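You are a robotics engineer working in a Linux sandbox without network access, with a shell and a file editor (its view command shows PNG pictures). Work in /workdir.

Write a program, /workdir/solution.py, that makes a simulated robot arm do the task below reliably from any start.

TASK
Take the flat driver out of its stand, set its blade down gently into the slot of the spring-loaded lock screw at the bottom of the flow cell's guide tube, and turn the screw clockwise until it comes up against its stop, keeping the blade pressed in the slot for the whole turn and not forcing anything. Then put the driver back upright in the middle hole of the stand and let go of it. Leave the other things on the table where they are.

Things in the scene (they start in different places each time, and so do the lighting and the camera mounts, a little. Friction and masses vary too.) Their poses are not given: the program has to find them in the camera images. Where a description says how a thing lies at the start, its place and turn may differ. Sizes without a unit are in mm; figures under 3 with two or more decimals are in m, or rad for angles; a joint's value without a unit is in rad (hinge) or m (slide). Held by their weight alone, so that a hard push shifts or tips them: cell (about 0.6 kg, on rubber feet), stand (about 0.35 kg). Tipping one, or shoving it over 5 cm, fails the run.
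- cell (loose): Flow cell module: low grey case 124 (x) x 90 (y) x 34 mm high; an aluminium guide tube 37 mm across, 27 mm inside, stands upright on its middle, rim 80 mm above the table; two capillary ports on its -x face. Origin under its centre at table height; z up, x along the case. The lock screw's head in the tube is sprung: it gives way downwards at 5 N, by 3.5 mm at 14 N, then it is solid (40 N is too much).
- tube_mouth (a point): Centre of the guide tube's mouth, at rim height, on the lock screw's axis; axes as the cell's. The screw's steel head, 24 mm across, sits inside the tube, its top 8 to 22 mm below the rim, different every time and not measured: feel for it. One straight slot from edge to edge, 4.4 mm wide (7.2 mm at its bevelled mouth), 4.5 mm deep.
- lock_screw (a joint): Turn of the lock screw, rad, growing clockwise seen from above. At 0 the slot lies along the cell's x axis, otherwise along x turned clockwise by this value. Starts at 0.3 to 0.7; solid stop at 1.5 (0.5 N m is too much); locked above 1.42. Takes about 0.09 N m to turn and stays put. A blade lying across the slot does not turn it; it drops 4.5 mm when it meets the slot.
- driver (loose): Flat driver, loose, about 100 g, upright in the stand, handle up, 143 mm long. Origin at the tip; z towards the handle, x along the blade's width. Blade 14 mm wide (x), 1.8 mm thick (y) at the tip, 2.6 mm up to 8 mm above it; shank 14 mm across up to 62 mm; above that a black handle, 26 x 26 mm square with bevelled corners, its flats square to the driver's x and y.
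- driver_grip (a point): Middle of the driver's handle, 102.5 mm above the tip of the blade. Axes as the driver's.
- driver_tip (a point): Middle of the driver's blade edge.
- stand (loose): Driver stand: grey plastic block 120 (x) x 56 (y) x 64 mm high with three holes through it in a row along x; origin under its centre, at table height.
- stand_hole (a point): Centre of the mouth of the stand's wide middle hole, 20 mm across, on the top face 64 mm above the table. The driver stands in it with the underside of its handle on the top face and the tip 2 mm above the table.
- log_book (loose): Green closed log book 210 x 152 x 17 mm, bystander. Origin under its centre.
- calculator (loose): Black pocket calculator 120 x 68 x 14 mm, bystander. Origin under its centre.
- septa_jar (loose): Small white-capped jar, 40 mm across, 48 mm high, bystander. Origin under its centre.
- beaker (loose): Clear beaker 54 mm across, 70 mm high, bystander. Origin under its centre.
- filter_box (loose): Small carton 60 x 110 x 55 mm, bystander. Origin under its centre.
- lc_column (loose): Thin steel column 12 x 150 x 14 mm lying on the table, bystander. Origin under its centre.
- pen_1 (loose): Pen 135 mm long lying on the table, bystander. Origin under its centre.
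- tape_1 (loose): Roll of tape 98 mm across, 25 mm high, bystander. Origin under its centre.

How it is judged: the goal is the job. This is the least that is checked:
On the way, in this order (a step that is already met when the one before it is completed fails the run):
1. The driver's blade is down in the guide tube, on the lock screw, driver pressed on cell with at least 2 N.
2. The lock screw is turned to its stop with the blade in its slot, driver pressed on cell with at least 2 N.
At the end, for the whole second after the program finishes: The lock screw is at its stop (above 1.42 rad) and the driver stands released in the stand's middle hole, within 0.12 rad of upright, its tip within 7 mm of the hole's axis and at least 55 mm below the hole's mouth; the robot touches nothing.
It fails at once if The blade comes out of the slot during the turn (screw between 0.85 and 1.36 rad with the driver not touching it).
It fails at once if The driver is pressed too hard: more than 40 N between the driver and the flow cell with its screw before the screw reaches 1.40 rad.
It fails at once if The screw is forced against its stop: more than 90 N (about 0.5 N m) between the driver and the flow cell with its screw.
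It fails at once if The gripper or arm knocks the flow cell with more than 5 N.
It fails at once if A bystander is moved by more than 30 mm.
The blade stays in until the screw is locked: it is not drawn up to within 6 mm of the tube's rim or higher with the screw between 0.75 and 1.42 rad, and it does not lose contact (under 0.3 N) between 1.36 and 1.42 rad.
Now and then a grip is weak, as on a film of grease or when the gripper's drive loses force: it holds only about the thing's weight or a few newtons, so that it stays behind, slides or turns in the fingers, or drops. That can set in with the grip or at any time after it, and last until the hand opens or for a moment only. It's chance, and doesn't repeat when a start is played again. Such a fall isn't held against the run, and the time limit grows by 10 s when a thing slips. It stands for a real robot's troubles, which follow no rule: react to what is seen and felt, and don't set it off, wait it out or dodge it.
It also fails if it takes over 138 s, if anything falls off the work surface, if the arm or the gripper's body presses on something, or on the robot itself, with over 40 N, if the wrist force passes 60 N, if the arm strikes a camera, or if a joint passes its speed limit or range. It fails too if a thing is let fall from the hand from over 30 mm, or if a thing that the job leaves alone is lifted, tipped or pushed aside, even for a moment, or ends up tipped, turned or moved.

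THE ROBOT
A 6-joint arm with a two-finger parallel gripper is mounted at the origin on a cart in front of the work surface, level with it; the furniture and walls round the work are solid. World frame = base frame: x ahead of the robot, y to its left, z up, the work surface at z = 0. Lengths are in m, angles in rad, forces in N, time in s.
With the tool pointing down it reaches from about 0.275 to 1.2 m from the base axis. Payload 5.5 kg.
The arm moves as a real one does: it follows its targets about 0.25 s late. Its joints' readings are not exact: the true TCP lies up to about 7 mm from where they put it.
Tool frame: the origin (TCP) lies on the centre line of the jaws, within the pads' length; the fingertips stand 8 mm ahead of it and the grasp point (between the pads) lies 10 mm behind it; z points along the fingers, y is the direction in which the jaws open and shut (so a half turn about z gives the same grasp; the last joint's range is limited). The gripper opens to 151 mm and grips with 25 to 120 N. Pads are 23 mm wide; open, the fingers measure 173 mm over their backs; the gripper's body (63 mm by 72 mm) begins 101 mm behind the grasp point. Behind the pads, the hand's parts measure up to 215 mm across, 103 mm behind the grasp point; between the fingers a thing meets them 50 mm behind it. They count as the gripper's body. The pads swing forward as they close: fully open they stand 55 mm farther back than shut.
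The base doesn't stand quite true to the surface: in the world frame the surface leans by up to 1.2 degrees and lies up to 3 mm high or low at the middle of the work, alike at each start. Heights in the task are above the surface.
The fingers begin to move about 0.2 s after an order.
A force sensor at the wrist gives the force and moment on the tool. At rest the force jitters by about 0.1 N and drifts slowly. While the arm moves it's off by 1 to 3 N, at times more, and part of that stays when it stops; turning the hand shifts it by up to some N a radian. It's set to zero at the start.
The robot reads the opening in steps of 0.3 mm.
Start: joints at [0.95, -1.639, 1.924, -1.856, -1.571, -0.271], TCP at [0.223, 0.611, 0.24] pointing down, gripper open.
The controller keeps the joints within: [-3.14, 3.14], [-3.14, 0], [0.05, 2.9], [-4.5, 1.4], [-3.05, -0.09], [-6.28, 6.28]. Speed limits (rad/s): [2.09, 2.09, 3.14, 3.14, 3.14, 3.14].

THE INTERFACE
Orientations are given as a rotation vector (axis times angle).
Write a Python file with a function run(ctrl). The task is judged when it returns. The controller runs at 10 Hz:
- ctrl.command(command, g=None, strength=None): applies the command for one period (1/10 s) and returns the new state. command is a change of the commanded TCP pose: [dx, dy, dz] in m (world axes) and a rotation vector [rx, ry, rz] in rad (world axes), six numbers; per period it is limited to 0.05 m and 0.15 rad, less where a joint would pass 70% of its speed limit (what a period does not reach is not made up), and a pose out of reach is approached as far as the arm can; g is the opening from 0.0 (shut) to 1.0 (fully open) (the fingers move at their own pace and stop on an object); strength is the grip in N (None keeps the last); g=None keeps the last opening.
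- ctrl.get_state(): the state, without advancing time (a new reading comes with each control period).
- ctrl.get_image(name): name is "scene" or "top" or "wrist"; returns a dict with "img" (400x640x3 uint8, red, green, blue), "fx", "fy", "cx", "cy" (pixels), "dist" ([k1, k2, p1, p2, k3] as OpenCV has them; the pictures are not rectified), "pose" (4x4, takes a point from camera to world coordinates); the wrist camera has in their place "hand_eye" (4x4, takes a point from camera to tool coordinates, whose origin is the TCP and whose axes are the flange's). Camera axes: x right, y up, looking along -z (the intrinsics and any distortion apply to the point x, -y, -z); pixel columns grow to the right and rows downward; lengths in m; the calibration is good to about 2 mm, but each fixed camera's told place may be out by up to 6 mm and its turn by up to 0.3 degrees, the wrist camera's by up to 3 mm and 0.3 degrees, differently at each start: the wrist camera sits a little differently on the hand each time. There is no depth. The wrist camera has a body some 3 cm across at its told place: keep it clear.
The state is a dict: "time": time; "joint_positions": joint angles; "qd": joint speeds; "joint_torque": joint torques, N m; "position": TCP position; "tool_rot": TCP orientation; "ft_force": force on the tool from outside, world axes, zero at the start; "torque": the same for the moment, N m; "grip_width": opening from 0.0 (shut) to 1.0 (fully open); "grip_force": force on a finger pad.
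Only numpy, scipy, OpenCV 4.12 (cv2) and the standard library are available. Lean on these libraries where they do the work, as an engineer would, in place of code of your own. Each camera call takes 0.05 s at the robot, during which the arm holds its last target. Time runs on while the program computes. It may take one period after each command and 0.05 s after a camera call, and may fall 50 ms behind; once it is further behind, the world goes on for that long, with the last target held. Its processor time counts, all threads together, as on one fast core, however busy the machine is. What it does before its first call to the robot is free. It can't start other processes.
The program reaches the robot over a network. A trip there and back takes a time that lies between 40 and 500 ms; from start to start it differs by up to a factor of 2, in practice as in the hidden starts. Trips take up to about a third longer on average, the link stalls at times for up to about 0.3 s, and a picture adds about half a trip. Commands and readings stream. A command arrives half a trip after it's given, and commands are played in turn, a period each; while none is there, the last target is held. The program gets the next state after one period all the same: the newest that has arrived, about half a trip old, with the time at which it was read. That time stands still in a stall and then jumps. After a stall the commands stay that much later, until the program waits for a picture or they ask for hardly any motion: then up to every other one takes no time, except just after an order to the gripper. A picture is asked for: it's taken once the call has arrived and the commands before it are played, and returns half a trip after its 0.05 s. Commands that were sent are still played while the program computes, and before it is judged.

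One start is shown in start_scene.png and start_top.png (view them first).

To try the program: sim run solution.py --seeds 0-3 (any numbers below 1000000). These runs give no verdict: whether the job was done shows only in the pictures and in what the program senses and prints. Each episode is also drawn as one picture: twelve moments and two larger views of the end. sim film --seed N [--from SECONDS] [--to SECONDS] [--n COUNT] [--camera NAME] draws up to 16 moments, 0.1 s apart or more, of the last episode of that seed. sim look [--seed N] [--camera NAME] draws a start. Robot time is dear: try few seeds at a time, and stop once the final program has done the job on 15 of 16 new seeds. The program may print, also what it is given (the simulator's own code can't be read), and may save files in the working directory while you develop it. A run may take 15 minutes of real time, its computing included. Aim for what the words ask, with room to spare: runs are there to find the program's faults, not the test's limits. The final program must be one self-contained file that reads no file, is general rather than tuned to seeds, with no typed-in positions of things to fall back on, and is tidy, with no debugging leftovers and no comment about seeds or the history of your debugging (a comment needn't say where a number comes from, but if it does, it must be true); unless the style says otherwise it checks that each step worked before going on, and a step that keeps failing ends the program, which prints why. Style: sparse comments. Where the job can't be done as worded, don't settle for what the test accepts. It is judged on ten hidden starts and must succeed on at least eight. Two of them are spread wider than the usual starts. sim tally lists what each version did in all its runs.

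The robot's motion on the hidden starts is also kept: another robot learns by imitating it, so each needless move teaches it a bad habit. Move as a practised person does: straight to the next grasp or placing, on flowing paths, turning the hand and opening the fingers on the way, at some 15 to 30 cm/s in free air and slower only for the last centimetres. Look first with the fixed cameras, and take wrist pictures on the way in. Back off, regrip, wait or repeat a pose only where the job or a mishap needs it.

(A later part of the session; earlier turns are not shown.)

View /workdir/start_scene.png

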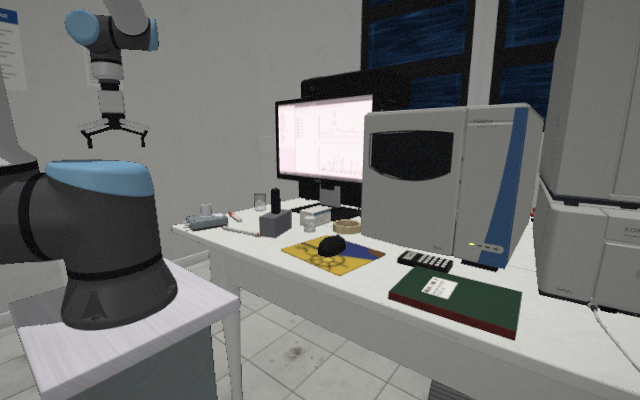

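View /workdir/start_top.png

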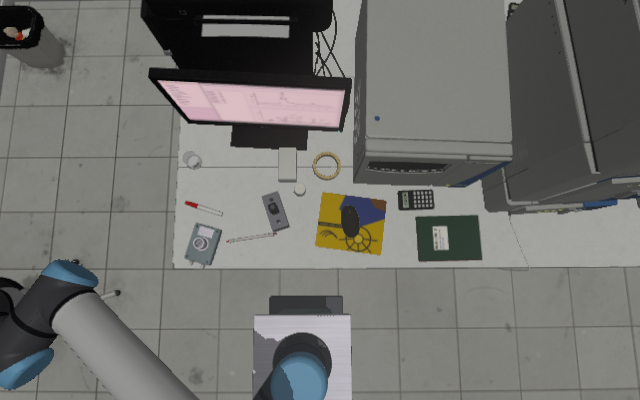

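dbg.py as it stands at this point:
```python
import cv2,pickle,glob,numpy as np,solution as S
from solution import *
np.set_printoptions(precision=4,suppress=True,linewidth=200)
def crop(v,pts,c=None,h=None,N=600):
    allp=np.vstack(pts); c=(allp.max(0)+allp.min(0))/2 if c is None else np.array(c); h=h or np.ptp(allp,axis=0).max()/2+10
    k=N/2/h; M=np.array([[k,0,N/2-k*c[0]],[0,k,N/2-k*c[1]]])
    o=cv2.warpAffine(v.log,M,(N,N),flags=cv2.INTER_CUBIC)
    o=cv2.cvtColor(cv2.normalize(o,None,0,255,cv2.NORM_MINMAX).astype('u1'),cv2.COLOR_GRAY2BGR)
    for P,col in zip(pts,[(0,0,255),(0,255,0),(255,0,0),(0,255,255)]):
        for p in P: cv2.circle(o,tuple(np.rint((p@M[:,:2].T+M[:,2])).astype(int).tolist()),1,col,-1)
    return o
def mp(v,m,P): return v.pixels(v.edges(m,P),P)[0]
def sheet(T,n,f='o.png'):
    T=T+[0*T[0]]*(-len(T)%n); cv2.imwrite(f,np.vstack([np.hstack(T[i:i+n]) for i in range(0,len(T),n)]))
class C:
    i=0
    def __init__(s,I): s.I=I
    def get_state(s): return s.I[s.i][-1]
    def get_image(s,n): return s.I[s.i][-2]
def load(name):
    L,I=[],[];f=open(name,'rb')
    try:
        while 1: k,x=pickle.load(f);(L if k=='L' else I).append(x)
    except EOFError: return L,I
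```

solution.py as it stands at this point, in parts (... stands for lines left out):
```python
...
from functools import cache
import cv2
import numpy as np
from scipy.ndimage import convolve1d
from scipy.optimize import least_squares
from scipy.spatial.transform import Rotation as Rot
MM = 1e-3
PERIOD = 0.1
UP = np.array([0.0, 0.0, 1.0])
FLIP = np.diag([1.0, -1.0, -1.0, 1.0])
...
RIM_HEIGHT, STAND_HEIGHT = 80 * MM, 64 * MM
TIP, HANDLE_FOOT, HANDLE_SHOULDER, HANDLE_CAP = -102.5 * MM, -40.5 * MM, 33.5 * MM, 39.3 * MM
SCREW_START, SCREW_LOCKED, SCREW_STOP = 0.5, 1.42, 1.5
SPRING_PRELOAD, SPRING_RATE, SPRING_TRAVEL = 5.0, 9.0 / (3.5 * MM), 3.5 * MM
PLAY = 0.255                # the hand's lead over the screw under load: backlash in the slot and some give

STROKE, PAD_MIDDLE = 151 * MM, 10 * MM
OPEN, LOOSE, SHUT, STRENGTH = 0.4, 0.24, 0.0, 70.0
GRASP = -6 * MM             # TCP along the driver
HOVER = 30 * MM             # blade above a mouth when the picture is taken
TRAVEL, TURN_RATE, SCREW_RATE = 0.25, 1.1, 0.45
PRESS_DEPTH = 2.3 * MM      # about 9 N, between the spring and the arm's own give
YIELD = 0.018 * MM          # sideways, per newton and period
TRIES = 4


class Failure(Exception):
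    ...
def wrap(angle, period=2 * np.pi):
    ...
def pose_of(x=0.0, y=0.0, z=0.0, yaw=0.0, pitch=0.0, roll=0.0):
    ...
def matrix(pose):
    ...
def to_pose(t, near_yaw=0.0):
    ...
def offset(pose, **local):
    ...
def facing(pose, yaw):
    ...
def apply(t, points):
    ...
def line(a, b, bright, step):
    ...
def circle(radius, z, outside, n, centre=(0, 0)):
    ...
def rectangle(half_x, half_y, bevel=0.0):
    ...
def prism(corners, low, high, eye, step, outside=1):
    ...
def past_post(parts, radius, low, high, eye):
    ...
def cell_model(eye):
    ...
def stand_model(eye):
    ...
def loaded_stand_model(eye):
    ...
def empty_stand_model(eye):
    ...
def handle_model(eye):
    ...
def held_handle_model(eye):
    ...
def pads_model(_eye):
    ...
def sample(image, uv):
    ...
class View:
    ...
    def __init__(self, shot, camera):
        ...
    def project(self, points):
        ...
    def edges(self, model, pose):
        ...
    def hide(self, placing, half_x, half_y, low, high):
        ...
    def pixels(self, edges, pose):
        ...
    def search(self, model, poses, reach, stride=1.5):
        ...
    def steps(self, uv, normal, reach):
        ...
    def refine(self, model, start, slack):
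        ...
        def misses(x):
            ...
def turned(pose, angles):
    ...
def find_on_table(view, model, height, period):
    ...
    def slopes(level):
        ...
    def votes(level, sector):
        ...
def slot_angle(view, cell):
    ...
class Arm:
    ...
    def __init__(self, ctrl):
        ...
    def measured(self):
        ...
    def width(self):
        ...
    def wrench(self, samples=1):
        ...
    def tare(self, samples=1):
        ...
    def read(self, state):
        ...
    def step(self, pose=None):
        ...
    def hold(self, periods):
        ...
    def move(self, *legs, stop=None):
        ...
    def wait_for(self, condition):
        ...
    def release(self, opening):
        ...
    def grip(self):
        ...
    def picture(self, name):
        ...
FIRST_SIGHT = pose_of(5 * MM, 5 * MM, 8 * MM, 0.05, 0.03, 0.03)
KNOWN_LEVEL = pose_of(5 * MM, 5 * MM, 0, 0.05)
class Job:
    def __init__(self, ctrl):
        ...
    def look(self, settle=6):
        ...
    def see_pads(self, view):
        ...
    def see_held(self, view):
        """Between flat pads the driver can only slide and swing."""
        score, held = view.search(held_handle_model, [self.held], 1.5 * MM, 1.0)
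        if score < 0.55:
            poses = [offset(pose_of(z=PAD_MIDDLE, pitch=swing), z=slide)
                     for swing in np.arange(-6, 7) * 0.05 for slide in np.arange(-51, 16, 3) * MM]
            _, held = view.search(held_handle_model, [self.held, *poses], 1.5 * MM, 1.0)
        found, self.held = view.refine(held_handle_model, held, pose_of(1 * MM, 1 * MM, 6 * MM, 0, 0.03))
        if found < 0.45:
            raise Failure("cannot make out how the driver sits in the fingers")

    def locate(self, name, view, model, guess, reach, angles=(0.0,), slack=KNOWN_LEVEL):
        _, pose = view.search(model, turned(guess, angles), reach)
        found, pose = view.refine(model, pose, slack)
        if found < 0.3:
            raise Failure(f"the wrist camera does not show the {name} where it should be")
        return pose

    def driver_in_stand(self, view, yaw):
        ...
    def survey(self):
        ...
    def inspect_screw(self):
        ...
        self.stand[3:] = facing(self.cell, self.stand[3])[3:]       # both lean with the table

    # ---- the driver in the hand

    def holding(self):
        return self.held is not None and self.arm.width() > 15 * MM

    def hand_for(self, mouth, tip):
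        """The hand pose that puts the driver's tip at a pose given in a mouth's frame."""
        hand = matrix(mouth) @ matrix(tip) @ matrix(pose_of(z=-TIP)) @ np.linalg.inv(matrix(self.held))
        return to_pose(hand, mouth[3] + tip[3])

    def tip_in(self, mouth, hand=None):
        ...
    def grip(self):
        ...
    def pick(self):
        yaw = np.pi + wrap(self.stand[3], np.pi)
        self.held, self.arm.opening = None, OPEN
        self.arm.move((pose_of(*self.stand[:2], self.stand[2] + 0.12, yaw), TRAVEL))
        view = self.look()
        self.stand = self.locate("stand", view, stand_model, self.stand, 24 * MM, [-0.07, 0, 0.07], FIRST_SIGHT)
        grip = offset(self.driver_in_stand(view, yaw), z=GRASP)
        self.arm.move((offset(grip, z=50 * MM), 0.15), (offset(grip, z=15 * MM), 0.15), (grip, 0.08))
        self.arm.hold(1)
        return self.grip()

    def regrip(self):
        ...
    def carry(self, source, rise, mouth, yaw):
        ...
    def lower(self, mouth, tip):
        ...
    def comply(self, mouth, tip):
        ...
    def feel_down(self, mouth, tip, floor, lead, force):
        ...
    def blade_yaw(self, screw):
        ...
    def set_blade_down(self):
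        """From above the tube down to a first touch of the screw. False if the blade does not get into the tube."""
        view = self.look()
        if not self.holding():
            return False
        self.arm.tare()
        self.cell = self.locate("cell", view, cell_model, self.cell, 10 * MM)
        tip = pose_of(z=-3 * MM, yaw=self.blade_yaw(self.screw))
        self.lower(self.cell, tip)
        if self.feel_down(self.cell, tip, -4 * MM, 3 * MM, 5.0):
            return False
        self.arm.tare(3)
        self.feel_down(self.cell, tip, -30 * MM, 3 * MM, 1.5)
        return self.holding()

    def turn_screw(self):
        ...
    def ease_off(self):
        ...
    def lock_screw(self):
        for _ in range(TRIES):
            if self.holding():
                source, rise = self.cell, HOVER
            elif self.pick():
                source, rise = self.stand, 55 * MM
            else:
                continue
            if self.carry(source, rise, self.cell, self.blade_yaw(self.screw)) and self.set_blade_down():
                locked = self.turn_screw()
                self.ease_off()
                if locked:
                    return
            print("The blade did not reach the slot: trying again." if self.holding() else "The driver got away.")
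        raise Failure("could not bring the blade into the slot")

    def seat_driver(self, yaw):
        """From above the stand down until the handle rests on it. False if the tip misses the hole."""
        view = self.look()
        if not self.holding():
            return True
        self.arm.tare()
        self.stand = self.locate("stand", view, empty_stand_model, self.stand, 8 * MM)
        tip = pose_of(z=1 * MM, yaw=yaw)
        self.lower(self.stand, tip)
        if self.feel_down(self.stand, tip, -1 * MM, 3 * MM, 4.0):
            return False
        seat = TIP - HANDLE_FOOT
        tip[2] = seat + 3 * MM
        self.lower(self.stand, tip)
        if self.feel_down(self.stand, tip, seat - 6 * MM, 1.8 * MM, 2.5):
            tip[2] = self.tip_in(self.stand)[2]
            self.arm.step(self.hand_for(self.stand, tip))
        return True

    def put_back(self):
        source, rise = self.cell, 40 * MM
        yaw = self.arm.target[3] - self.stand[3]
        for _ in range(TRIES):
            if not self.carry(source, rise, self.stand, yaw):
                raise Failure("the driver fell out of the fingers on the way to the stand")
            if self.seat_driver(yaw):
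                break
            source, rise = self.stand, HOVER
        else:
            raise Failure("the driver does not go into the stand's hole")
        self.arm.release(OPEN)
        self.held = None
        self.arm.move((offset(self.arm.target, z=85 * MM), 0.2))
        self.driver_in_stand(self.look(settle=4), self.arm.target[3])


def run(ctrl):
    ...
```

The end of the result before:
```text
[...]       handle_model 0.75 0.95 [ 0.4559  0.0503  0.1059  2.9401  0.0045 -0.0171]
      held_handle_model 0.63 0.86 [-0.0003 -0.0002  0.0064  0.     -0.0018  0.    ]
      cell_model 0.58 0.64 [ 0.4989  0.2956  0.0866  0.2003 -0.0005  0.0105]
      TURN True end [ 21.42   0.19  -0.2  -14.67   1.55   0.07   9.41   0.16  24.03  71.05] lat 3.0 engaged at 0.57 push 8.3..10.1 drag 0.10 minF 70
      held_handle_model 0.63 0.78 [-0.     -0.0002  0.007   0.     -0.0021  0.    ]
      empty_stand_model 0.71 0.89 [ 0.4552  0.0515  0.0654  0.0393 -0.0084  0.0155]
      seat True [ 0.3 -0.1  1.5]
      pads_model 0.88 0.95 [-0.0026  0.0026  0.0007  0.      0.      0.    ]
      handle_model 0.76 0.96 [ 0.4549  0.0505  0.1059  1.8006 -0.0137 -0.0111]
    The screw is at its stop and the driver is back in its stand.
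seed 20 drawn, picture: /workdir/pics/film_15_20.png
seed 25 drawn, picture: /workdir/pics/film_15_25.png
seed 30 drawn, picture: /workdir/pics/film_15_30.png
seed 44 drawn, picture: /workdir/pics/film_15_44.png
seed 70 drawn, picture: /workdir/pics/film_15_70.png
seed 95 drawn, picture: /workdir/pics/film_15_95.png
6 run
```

```bash
cd /workdir; cat > t9.py <<'E'
from dbg import *
import re
for k,f in enumerate(re.findall(r'rec (\S+)',open('last.log').read())):
    L,I=load(f);F=np.array([np.linalg.norm(s['ft_force']) for s,c,g in L]);t=np.array([s['time'] for s,c,g in L]);i=F.argmax()
    M=np.array([s['torque'][2] for s,c,g in L])
    print('peak %.1f at %.1f; before 13s %.1f; Mz %.2f'%(F[i],t[i],F[t<13].max(),M.max()),[round(s['time'],1) for n,im,s in I])
    if k==0:
        P=I[0][2]['position']+np.cumsum([c[:3] for s,c,g in L],0)
        for (s,c,g),p in list(zip(L,P))[i-22:i+8]: print('%.2f'%s['time'],(p*1e3).round(1),(s['position']*1e3).round(1),g,'%.1f'%(s['grip_width']*151),s['ft_force'].round(1))
E
python3 t9.py
```

View /workdir/pics/film_15_30.png

```text
peak 26.6 at 35.7; before 13s 8.9; Mz 0.20 [0.6, 4.3, 7.8, 13.8, 29.0, 38.2]
33.58 [420.1  66.4 102.1] [420.   66.5 103.3] 0.0 24.0 [-0.1 -0.3 -1.2]
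33.67 [420.1  66.4 101.5] [420.   66.5 103. ] 0.0 24.0 [-0.  -0.4 -0.9]
33.77 [420.1  66.4 101.2] [420.   66.5 102.9] 0.0 24.0 [ 0.  -0.5 -0.9]
33.86 [420.1  66.4 101.1] [420.   66.5 102.8] 0.0 24.0 [ 0.  -0.5 -0.9]
33.96 [420.1  66.4 101. ] [420.   66.5 102.8] 0.0 24.0 [-0.  -0.6 -0.9]
34.06 [420.1  66.3 101. ] [420.   66.5 102.8] 0.0 24.0 [ 0.  -0.6 -0.9]
34.11 [420.1  66.3 101. ] [420.   66.5 102.7] 0.0 24.0 [ 0.1 -0.6 -0.9]
34.11 [420.1  66.3 100.9] [420.   66.5 102.7] 0.0 24.0 [ 0.1 -0.6 -0.9]
34.38 [420.1  66.3 100.9] [420.   66.4 101.7] 0.0 24.0 [-0.4 -0.3 -0.9]
34.48 [420.1  66.3  99.9] [420.   66.4 101.4] 0.0 24.0 [-0.1 -0.3 -1.2]
34.56 [420.1  66.2  99.6] [420.   66.4 101.2] 0.0 24.0 [-0.1 -0.3 -1.2]
34.67 [420.1  66.2  99.4] [420.   66.4 101. ] 0.0 24.0 [ 0.  -0.1 -1.1]
34.77 [420.1  66.2  99.2] [420.   66.4 101. ] 0.0 24.0 [-0.1 -0.2 -1.1]
34.87 [420.1  66.2  99.2] [420.   66.3 100.9] 0.0 24.0 [-0.2 -0.4 -1. ]
34.97 [420.1  66.2  99.1] [420.   66.3 100.8] 0.0 24.0 [-0.1 -0.4 -1.2]
35.05 [420.1  66.2  99. ] [420.   66.3 100.6] 0.0 24.0 [-0.7 -0.2  1.4]
35.15 [420.1  66.2  98.7] [420.2  66.2 100.5] 0.0 24.0 [-2.2 -0.   6.3]
35.23 [420.1  66.1 100.5] [420.4  66.2 100.4] 0.0 24.0 [-3.5 -0.1  9.7]
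35.30 [420.1  66.1 100.5] [420.5  66.1 100.4] 0.4 24.0 [-4.4  0.2 12.7]
35.48 [420.1  66.1 100.5] [420.7  66.  100.2] 0.4 24.0 [-7.2  0.7 19.1]
35.58 [420.1  66.1 100.5] [420.8  66.  100.2] 0.4 24.0 [-6.8  1.4 20.1]
35.61 [420.1  66.1 100.5] [420.8  66.  100.2] 0.4 24.0 [-7.8  1.  21.7]
35.71 [420.1  66.1 100.5] [420.9  65.9 100.2] 0.4 24.0 [-9.3  1.2 24.9]
35.87 [420.1  66.1 100.5] [420.9  66.  100.3] 0.4 24.0 [-3.9  1.1 14.3]
35.97 [420.1  66.1 100.5] [420.7  66.1 100.5] 0.4 24.0 [0.5 0.8 5.3]
36.02 [420.1  66.1 100.5] [420.4  66.1 100.3] 0.4 27.9 [-0.5  0.1 -0.3]
36.12 [420.1  66.1 100.5] [420.1  66.1 100.3] 0.4 43.6 [ 0.  -0.3 -0.2]
36.23 [420.1  66.1 102.7] [420.1  66.1 100.4] 0.4 59.8 [ 0.1 -0.2 -0. ]
36.33 [420.   66.  109.4] [420.1  66.1 100.4] 0.4 60.3 [ 0.2 -0.2 -0.1]
36.42 [420.   65.7 122.7] [420.1  66.1 100.5] 0.4 60.3 [-0.  -0.3 -0.2]
peak 19.5 at 31.4; before 13s 8.8; Mz 0.20 [0.3, 3.5, 6.8, 11.9, 25.6, 33.5]
peak 18.0 at 10.1; before 13s 18.0; Mz 0.21 [0.4, 4.1, 7.9, 13.7, 29.6, 38.4]
peak 23.9 at 32.2; before 13s 9.1; Mz 0.23 [0.4, 3.5, 7.4, 12.5, 26.4, 34.4]
peak 17.8 at 32.7; before 13s 8.0; Mz 0.21 [0.5, 4.3, 7.5, 13.2, 26.6, 35.1]
peak 17.2 at 30.5; before 13s 7.8; Mz 0.20 [0.4, 3.6, 7.0, 12.6, 25.2, 32.7]
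```

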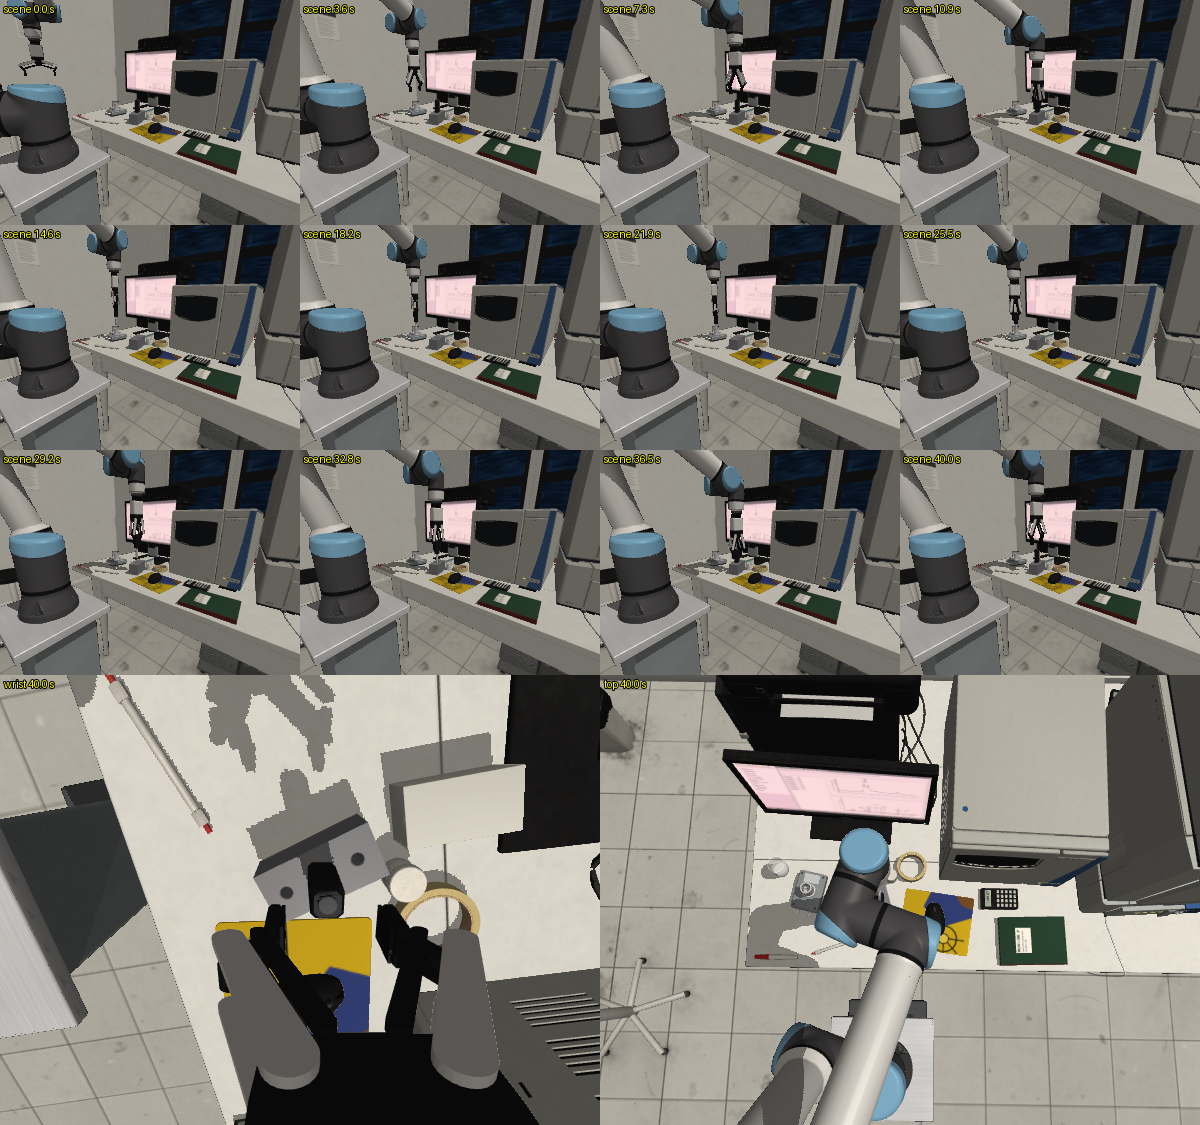

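```bash
cd /workdir; python3 - <<'E'
s=open('solution.py').read()
def rep(a,b):
    global s
    assert a in s,a
    s=s.replace(a,b)
rep('''        found, self.held = view.refine(held_handle_model, held, pose_of(1 * MM, 1 * MM, 6 * MM, 0, 0.03))
        if found < 0.45:
            raise Failure("cannot make out how the driver sits in the fingers")
''','''        found, held = view.refine(held_handle_model, held, pose_of(1 * MM, 1 * MM, 6 * MM, 0, 0.03))
        if found < 0.45:
            raise Failure("cannot make out how the driver sits in the fingers")
        if abs(held[2] - self.held[2]) < 2 * MM:      # no slide: the grasp tells the height better than the picture
            held[2] = self.held[2]
        self.held = held
''')
rep("tip[2] = seat + 3 * MM","tip[2] = seat + 1.2 * MM")
rep("seat - 6 * MM, 1.8 * MM, 2.5)","seat - 4 * MM, 1 * MM, 2.0)")
rep("(grip, 0.08))\n        self.arm.hold(1)","(grip, 0.06))\n        self.arm.hold(2)")
open('solution.py','w').write(s)
E
cat > fault.txt <<'E'

_run2 = run
def run(ctrl):
    class F:
        n=0; z0=None; done=False; weak=0; cnt=0; s=None
        def get_state(s): return s.fake(ctrl.get_state())
        def get_image(s,n): return ctrl.get_image(n)
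        def fake(s,st):
            if s.z0 is not None and not s.done: st=dict(st,grip_force=70.)
            return st
        def command(s,c,g=None,strength=None):
            if g==0 and not s.done and ('A' in MODE or 'C' in MODE):
                s.z0=(s.z0 or 0)+c[2]
                if s.z0<(0.085 if 'A' in MODE else 0.04): g=0.178
                else: s.done=True
            if 'B' in MODE and s.s is not None:
                if s.s['torque'][2]>.07 and s.s['ft_force'][2]>6: s.cnt+=1
                if s.cnt>10 and s.weak==0: s.weak=1; print('inject weak',s.s['time'])
                if s.weak==1:
                    if g>0: s.weak=2
                    else: g=0.171
            s.s=ctrl.command(c,g,strength); return s.fake(s.s)
    if 'E' in MODE:
        loc=Job.locate; seen=set()
        def l(self,name,view,model,guess,reach,*a):
            p=loc(self,name,view,model,guess,reach,*a)
            if self.holding() and name not in seen:
                seen.add(name)
                p=offset(p,x=.002,y=.004) if name=='cell' else offset(p,x=.004,y=.006)
            return p
        Job.locate=l
    _run2(F())
E
cat > gof.sh <<'E'
(cat solution.py rec.txt; echo "MODE='$1'"; cat fault.txt) > fault_$1.py; sim run fault_$1.py --seeds $2 2>&1 | grep -v pads_model | tee -a fault.log
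E
bash gof.sh AB 5; bash gof.sh C 6; bash gof.sh E 7
```

```text
seed 5: ran (39.06 s, 0.75 s of it while the program computed)
  peaks (forces smoothed over 0.04 s; joint_speed as a share of its limit): {'wrist_N': 12.46, 'joint_speed': 0.49}
  printed:
    rec /workdir/d/r_1799223033_3e27.pkl
      cell_model 0.65 0.74 [0.481  0.3295 0.0827 6.1181 0.0081 0.0228]
      screw 0.62
      stand_model 0.73 0.89 [ 0.4599  0.1198  0.0663  0.2049 -0.0092  0.0239]
      handle_model 0.83 0.96 [ 0.4612  0.1195  0.1068  3.3389  0.0108 -0.0232]
    The driver got away.
      stand_model 0.75 0.93 [ 0.4599  0.1196  0.0663  0.2059 -0.009   0.0272]
      handle_model 0.85 0.94 [ 0.4609  0.1193  0.1068  3.3413  0.009  -0.0272]
      held_handle_model 0.70 0.86 [-0.0006 -0.0005  0.0059  0.      0.0027  0.    ]
      cell_model 0.70 0.73 [0.4795 0.3316 0.0827 6.1127 0.0081 0.0228]
    inject weak 24.4667
      TURN True end [ 26.44   0.83  -0.29 -19.02   1.53   0.98   8.58   0.16  25.98   8.79] lat 2.2 engaged at 0.66 push 8.3..9.4 drag 0.11 minF 8
      held_handle_model 0.69 0.86 [-0.0008 -0.0005  0.0062  0.      0.0038  0.    ]
      empty_stand_model 0.77 0.88 [ 0.4612  0.1206  0.0663  0.2054 -0.009   0.0272]
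      seat True [ 0.5 -0.  -0. ]
      handle_model 0.85 0.87 [ 0.4612  0.1208  0.1068  1.4809 -0.0286  0.0005]
    The screw is at its stop and the driver is back in its stand.
seed 5 drawn, picture: /workdir/pics/film_16_5.png
1 run
seed 6: ran (14.99 s, 0.81 s of it while the program computed)
  peaks (forces smoothed over 0.04 s; joint_speed as a share of its limit): {'wrist_N': 7.14, 'joint_speed': 0.44}
  printed:
    rec /workdir/d/r_1799223129_5e36.pkl
      cell_model 0.60 0.67 [0.6191 0.3507 0.085  0.03   0.0083 0.0241]
      screw 0.68
      stand_model 0.75 0.95 [ 0.4741  0.1182  0.0663  0.2659 -0.014   0.0214]
      handle_model 0.86 0.96 [ 0.475   0.1182  0.1068  3.6552  0.0198 -0.0163]
      held_handle_model 0.79 0.74 [-0.     -0.0003 -0.0229  0.      0.0045  0.    ]
      cell_model 0.20 0.20 [0.6274 0.3505 0.085  0.0529 0.0083 0.0241]
    Stopped: the wrist camera does not show the cell where it should be.
seed 6 drawn, picture: /workdir/pics/film_17_6.png
1 run
seed 7: ran (56.92 s, 0.47 s of it while the program computed)
  peaks (forces smoothed over 0.04 s; joint_speed as a share of its limit): {'wrist_N': 20.39, 'joint_speed': 0.44}
  printed:
    rec /workdir/d/r_1799223187_ca8e.pkl
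      cell_model 0.63 0.69 [0.4902 0.2526 0.082  6.0121 0.0132 0.0201]
      screw 0.48
      stand_model 0.73 0.89 [ 0.4724  0.095   0.0651  0.2673 -0.0132  0.026 ]
      handle_model 0.83 0.96 [ 0.473   0.0948  0.1056  3.5794  0.0181 -0.0229]
      held_handle_model 0.70 0.79 [-0.0005 -0.0004  0.0063  0.      0.0041  0.    ]
      cell_model 0.62 0.70 [0.4886 0.2561 0.082  6.0044 0.0132 0.0201]
      TURN False end [ 22.69   0.63   0.06 -20.42   0.76   0.89   9.08   0.01  24.03  71.09] lat 1.5 engaged at -1.00 push 9.1..9.5 drag 0.01 minF 70
    The blade did not reach the slot: trying again.
      held_handle_model 0.70 0.76 [-0.0003 -0.0004  0.0065  0.      0.0048  0.    ]
      cell_model 0.60 0.68 [0.4887 0.2552 0.0821 6.0121 0.0132 0.0201]
      TURN True end [ 38.84   0.36  -0.36 -25.04   1.53   0.9    9.58   0.17  24.03  71.17] lat 2.4 engaged at 0.40 push 8.6..9.7 drag 0.12 minF 70
      held_handle_model 0.69 0.84 [-0.0001 -0.0003  0.0071  0.      0.007   0.    ]
      empty_stand_model 0.67 0.83 [ 0.4732  0.0948  0.0651  0.272  -0.0132  0.026 ]
      seat False [ 0.1 -0.  62.2]
      held_handle_model 0.66 0.81 [-0.0006 -0.0005  0.0058  0.      0.0028  0.    ]
      empty_stand_model 0.63 0.75 [ 0.4732  0.0953  0.0653  0.2752 -0.0132  0.026 ]
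      seat True [0.  0.1 0.3]
      handle_model 0.82 0.88 [ 0.4727  0.0956  0.1058  1.3456 -0.0292  0.0007]
    The screw is at its stop and the driver is back in its stand.
seed 7 drawn, picture: /workdir/pics/film_18_7.png
1 run
```

```bash
cd /workdir; cat > t10.py <<'E'
from dbg import *
L,I=load('d/r_1799223129_5e36.pkl');c=C(I);j=Job(c);c.i=1;v=j.look(0);cell=pose_of(0.6191,0.3507,0.085,0.03,0.0083,0.0241)
T=[crop(v,[mp(v,cell_model,cell)])]
c.i=3;j.held=pose_of(z=.006);v=j.look(0);T.append(crop(v,[mp(v,cell_model,cell)],h=100));sheet(T,2)
for s,cc,g in L[-22:]: print('%.2f'%s['time'],s['position'],s['ft_force'].round(1),s['grip_width']*151)
print(I[3][2])
E
python3 t10.py
```

View /workdir/o.png

```text
10.23 [0.4748 0.1183 0.1054] [-0.5 -0.7 -0.2] 27.0988925729443
10.33 [0.4748 0.1181 0.1119] [-0.9 -0.7 -1.1] 26.819522546419105
10.44 [0.4749 0.1178 0.1225] [-0.7  0.  -1.6] 26.819522546419105
10.48 [0.475  0.1177 0.1274] [-0.5  1.1 -0.5] 26.819522546419105
10.61 [0.475  0.1173 0.1438] [-0.5 -1.5 -1.6] 22.628972148541116
10.72 [0.475  0.1169 0.1591] [ 0.4 -1.8 -2.4] 22.628972148541116
10.82 [0.4752 0.117  0.1735] [-0.1 -1.3 -1.7] 22.628972148541116
10.95 [0.477  0.1196 0.1911] [-2.9 -2.5 -0.4] 22.628972148541116
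11.04 [0.4804 0.1249 0.2007] [-2.  -1.   0.9] 22.628972148541116
11.09 [0.4833 0.1294 0.2049] [-2.2 -1.2  0.3] 22.628972148541116
11.19 [0.4914 0.1416 0.2107] [ 0.4 -2.1 -1.2] 22.628972148541116
11.32 [0.5055 0.1635 0.2144] [-1.  -0.5 -0.7] 22.628972148541116
11.45 [0.5209 0.1874 0.2155] [-1.   0.2 -0.4] 22.628972148541116
11.55 [0.5338 0.2077 0.2156] [-0.6 -0.3  0.1] 22.628972148541116
11.60 [0.5403 0.218  0.2155] [-0.6 -1.4 -0.2] 22.628972148541116
11.70 [0.5535 0.239  0.2152] [ 1.8 -0.6 -1.1] 22.628972148541116
11.82 [0.5701 0.2653 0.2145] [ 1.1 -1.3 -0.2] 22.628972148541116
11.92 [0.5819 0.2843 0.214 ] [ 1.2 -0.7 -0.4] 22.628972148541116
12.02 [0.594  0.3037 0.2134] [-1.1 -0.6 -0.3] 22.628972148541116
12.14 [0.606  0.3235 0.2125] [ 0.   0.4 -0.5] 22.628972148541116
12.22 [0.6115 0.3327 0.212 ] [-4.7 -6.6  3.6] 22.628972148541116
12.22 [0.6115 0.3327 0.212 ] [-4.7 -6.6  3.6] 22.628972148541116
{'time': 13.1, 'joint_positions': array([ 0.2491, -1.5228,  1.8621, -1.906 , -1.5464, -2.2425]), 'qd': array([ 0.0006,  0.0012, -0.0006, -0.0004,  0.001 ,  0.0016]), 'joint_torque': array([  1.0609, -50.7748, -48.2678,  -6.7302,   2.2015,   0.004 ]), 'position': array([0.6199, 0.3471, 0.2111]), 'tool_rot': array([-0.9979, -2.9612, -0.0286]), 'ft_force': array([-3.8498, -5.7201,  1.829 ]), 'torque': array([-2.7852,  1.7933,  0.08  ]), 'grip_force': 73.47017641881955, 'grip_width': 0.14986074270557032}
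```

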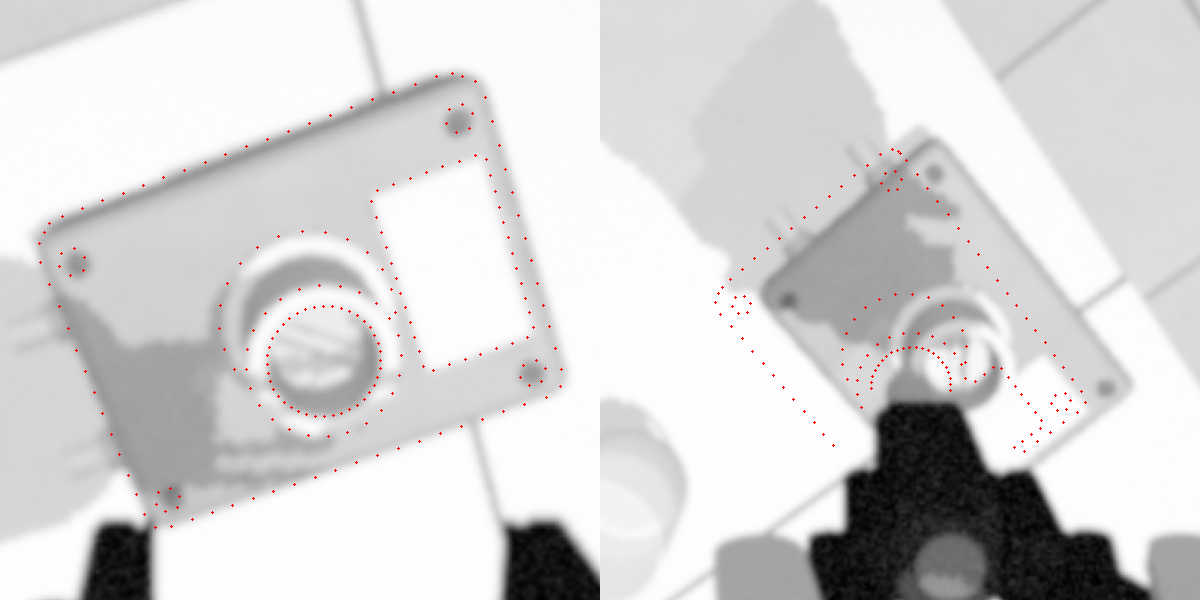

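```bash
cd /workdir; python3 - <<'E'
s=open('solution.py').read()
def rep(a,b):
    global s
    assert a in s,a
    s=s.replace(a,b)
rep("HOVER = 30 * MM             # blade above a mouth when the picture is taken","HOVER = 45 * MM             # blade above a mouth: clear even if the driver has slid to the end of its handle")
rep('''        _, pose = view.search(model, turned(guess, angles), reach)
        found, pose = view.refine(model, pose, slack)
        if found < 0.3:
            raise Failure(f"the wrist camera does not show the {name} where it should be")
        return pose
''','''        for poses, span in (turned(guess, angles), reach), (turned(guess, np.arange(-4, 5) * 0.07), 45 * MM):
            _, pose = view.search(model, poses, span)
            found, pose = view.refine(model, pose, slack)
            if found > 0.4:
                return pose
        raise Failure(f"the wrist camera does not show the {name} where it should be")
''')
rep('''    def hand_for(''','''    def slide(self):
        return abs(self.held[2] + GRASP)

    def hand_for(''')
rep('''        tip[2] = seat + 1.2 * MM
''','''        doubt = min(0.3 * self.slide(), 8 * MM)
        tip[2] = seat + 1.2 * MM + doubt
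''')
rep("seat - 4 * MM, 1 * MM, 2.0)","seat - 4 * MM - doubt, 1 * MM + doubt / 8, 2.0)")
rep('''        self.arm.tare(3)
        self.feel_down(self.cell, tip, -30 * MM, 3 * MM, 1.5)
''','''        self.arm.tare(3)
        if self.feel_down(self.cell, tip, -30 * MM, 3 * MM, 1.5) and self.slide() > 12 * MM:
            self.regrip()
''')
rep("self.cell, 40 * MM","self.cell, HOVER")
rep("self.stand, 55 * MM","self.stand, HOVER + RIM_HEIGHT - STAND_HEIGHT")
open('solution.py','w').write(s)
E
sed -i 's/g=0.171/g=0.1745/' fault.txt; bash gof.sh C 6; bash gof.sh B 8
```

```text
seed 6: ran (46.33 s, 0.83 s of it while the program computed)
  peaks (forces smoothed over 0.04 s; joint_speed as a share of its limit): {'wrist_N': 14.36, 'joint_speed': 0.44}
  printed:
    rec /workdir/d/r_1799223359_8771.pkl
      cell_model 0.60 0.68 [0.6192 0.3505 0.0847 0.03   0.0106 0.0246]
      screw 0.68
      stand_model 0.74 0.96 [ 0.474   0.1182  0.0664  0.2658 -0.0147  0.0214]
      handle_model 0.86 0.96 [ 0.475   0.1182  0.1069  3.654   0.0188 -0.018 ]
      held_handle_model 0.81 0.91 [-0.0012 -0.0006 -0.0259  0.     -0.0021  0.    ]
      cell_model 0.59 0.63 [0.6167 0.3518 0.0847 0.0266 0.0106 0.0246]
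    The driver slips in the fingers: gripping it anew.
      held_handle_model 0.81 0.90 [-0.001  -0.0006 -0.0255  0.     -0.0055  0.    ]
      held_handle_model 0.69 0.76 [ 0.0017 -0.0009  0.0074  0.      0.0174  0.    ]
      TURN True end [ 29.28   1.05   0.55 -24.33   1.55   1.48   8.6    0.15  24.03  71.32] lat 2.8 engaged at 0.64 push 8.4..9.3 drag 0.11 minF 71
      held_handle_model 0.72 0.83 [ 0.0016 -0.0008  0.0071  0.      0.0147  0.    ]
      empty_stand_model 0.72 0.89 [ 0.4745  0.1195  0.0664  0.2672 -0.0147  0.0214]
      seat True [-0.1 -0.4 -3.5]
      handle_model 0.86 0.94 [ 0.4735  0.1194  0.1069  1.6388 -0.0241 -0.0098]
    The screw is at its stop and the driver is back in its stand.
seed 6 drawn, picture: /workdir/pics/film_19_6.png
1 run
seed 8: ran (27.56 s, 1.02 s of it while the program computed)
  peaks (forces smoothed over 0.04 s; joint_speed as a share of its limit): {'wrist_N': 9.22, 'joint_speed': 0.45}
  printed:
    rec /workdir/d/r_1799223449_6f6e.pkl
      cell_model 0.69 0.79 [ 0.5226  0.3508  0.0822  0.2514 -0.0004  0.0207]
      screw 0.64
      stand_model 0.74 0.95 [ 0.4821  0.0764  0.0652 -0.0189 -0.0102  0.027 ]
      handle_model 0.85 0.98 [ 0.4833  0.0757  0.1057  2.951   0.0052 -0.0284]
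      held_handle_model 0.73 0.83 [-0.0005 -0.0001 -0.002   0.      0.005   0.    ]
      cell_model 0.69 0.66 [ 0.5206  0.3537  0.0822  0.2487 -0.0004  0.0207]
    inject weak 18.9667
      TURN True end [ 21.98  -0.51  -0.48 -17.21   1.58   1.03   8.88   0.14  26.26   5.03] lat 4.2 engaged at 0.59 push 6.3..10.2 drag 0.09 minF 3
      held_handle_model 0.31 0.24 [ 0.0061  0.0013 -0.0055  0.     -0.3129  0.    ]
    Stopped: cannot make out how the driver sits in the fingers.
seed 8 drawn, picture: /workdir/pics/film_20_8.png
1 run
```

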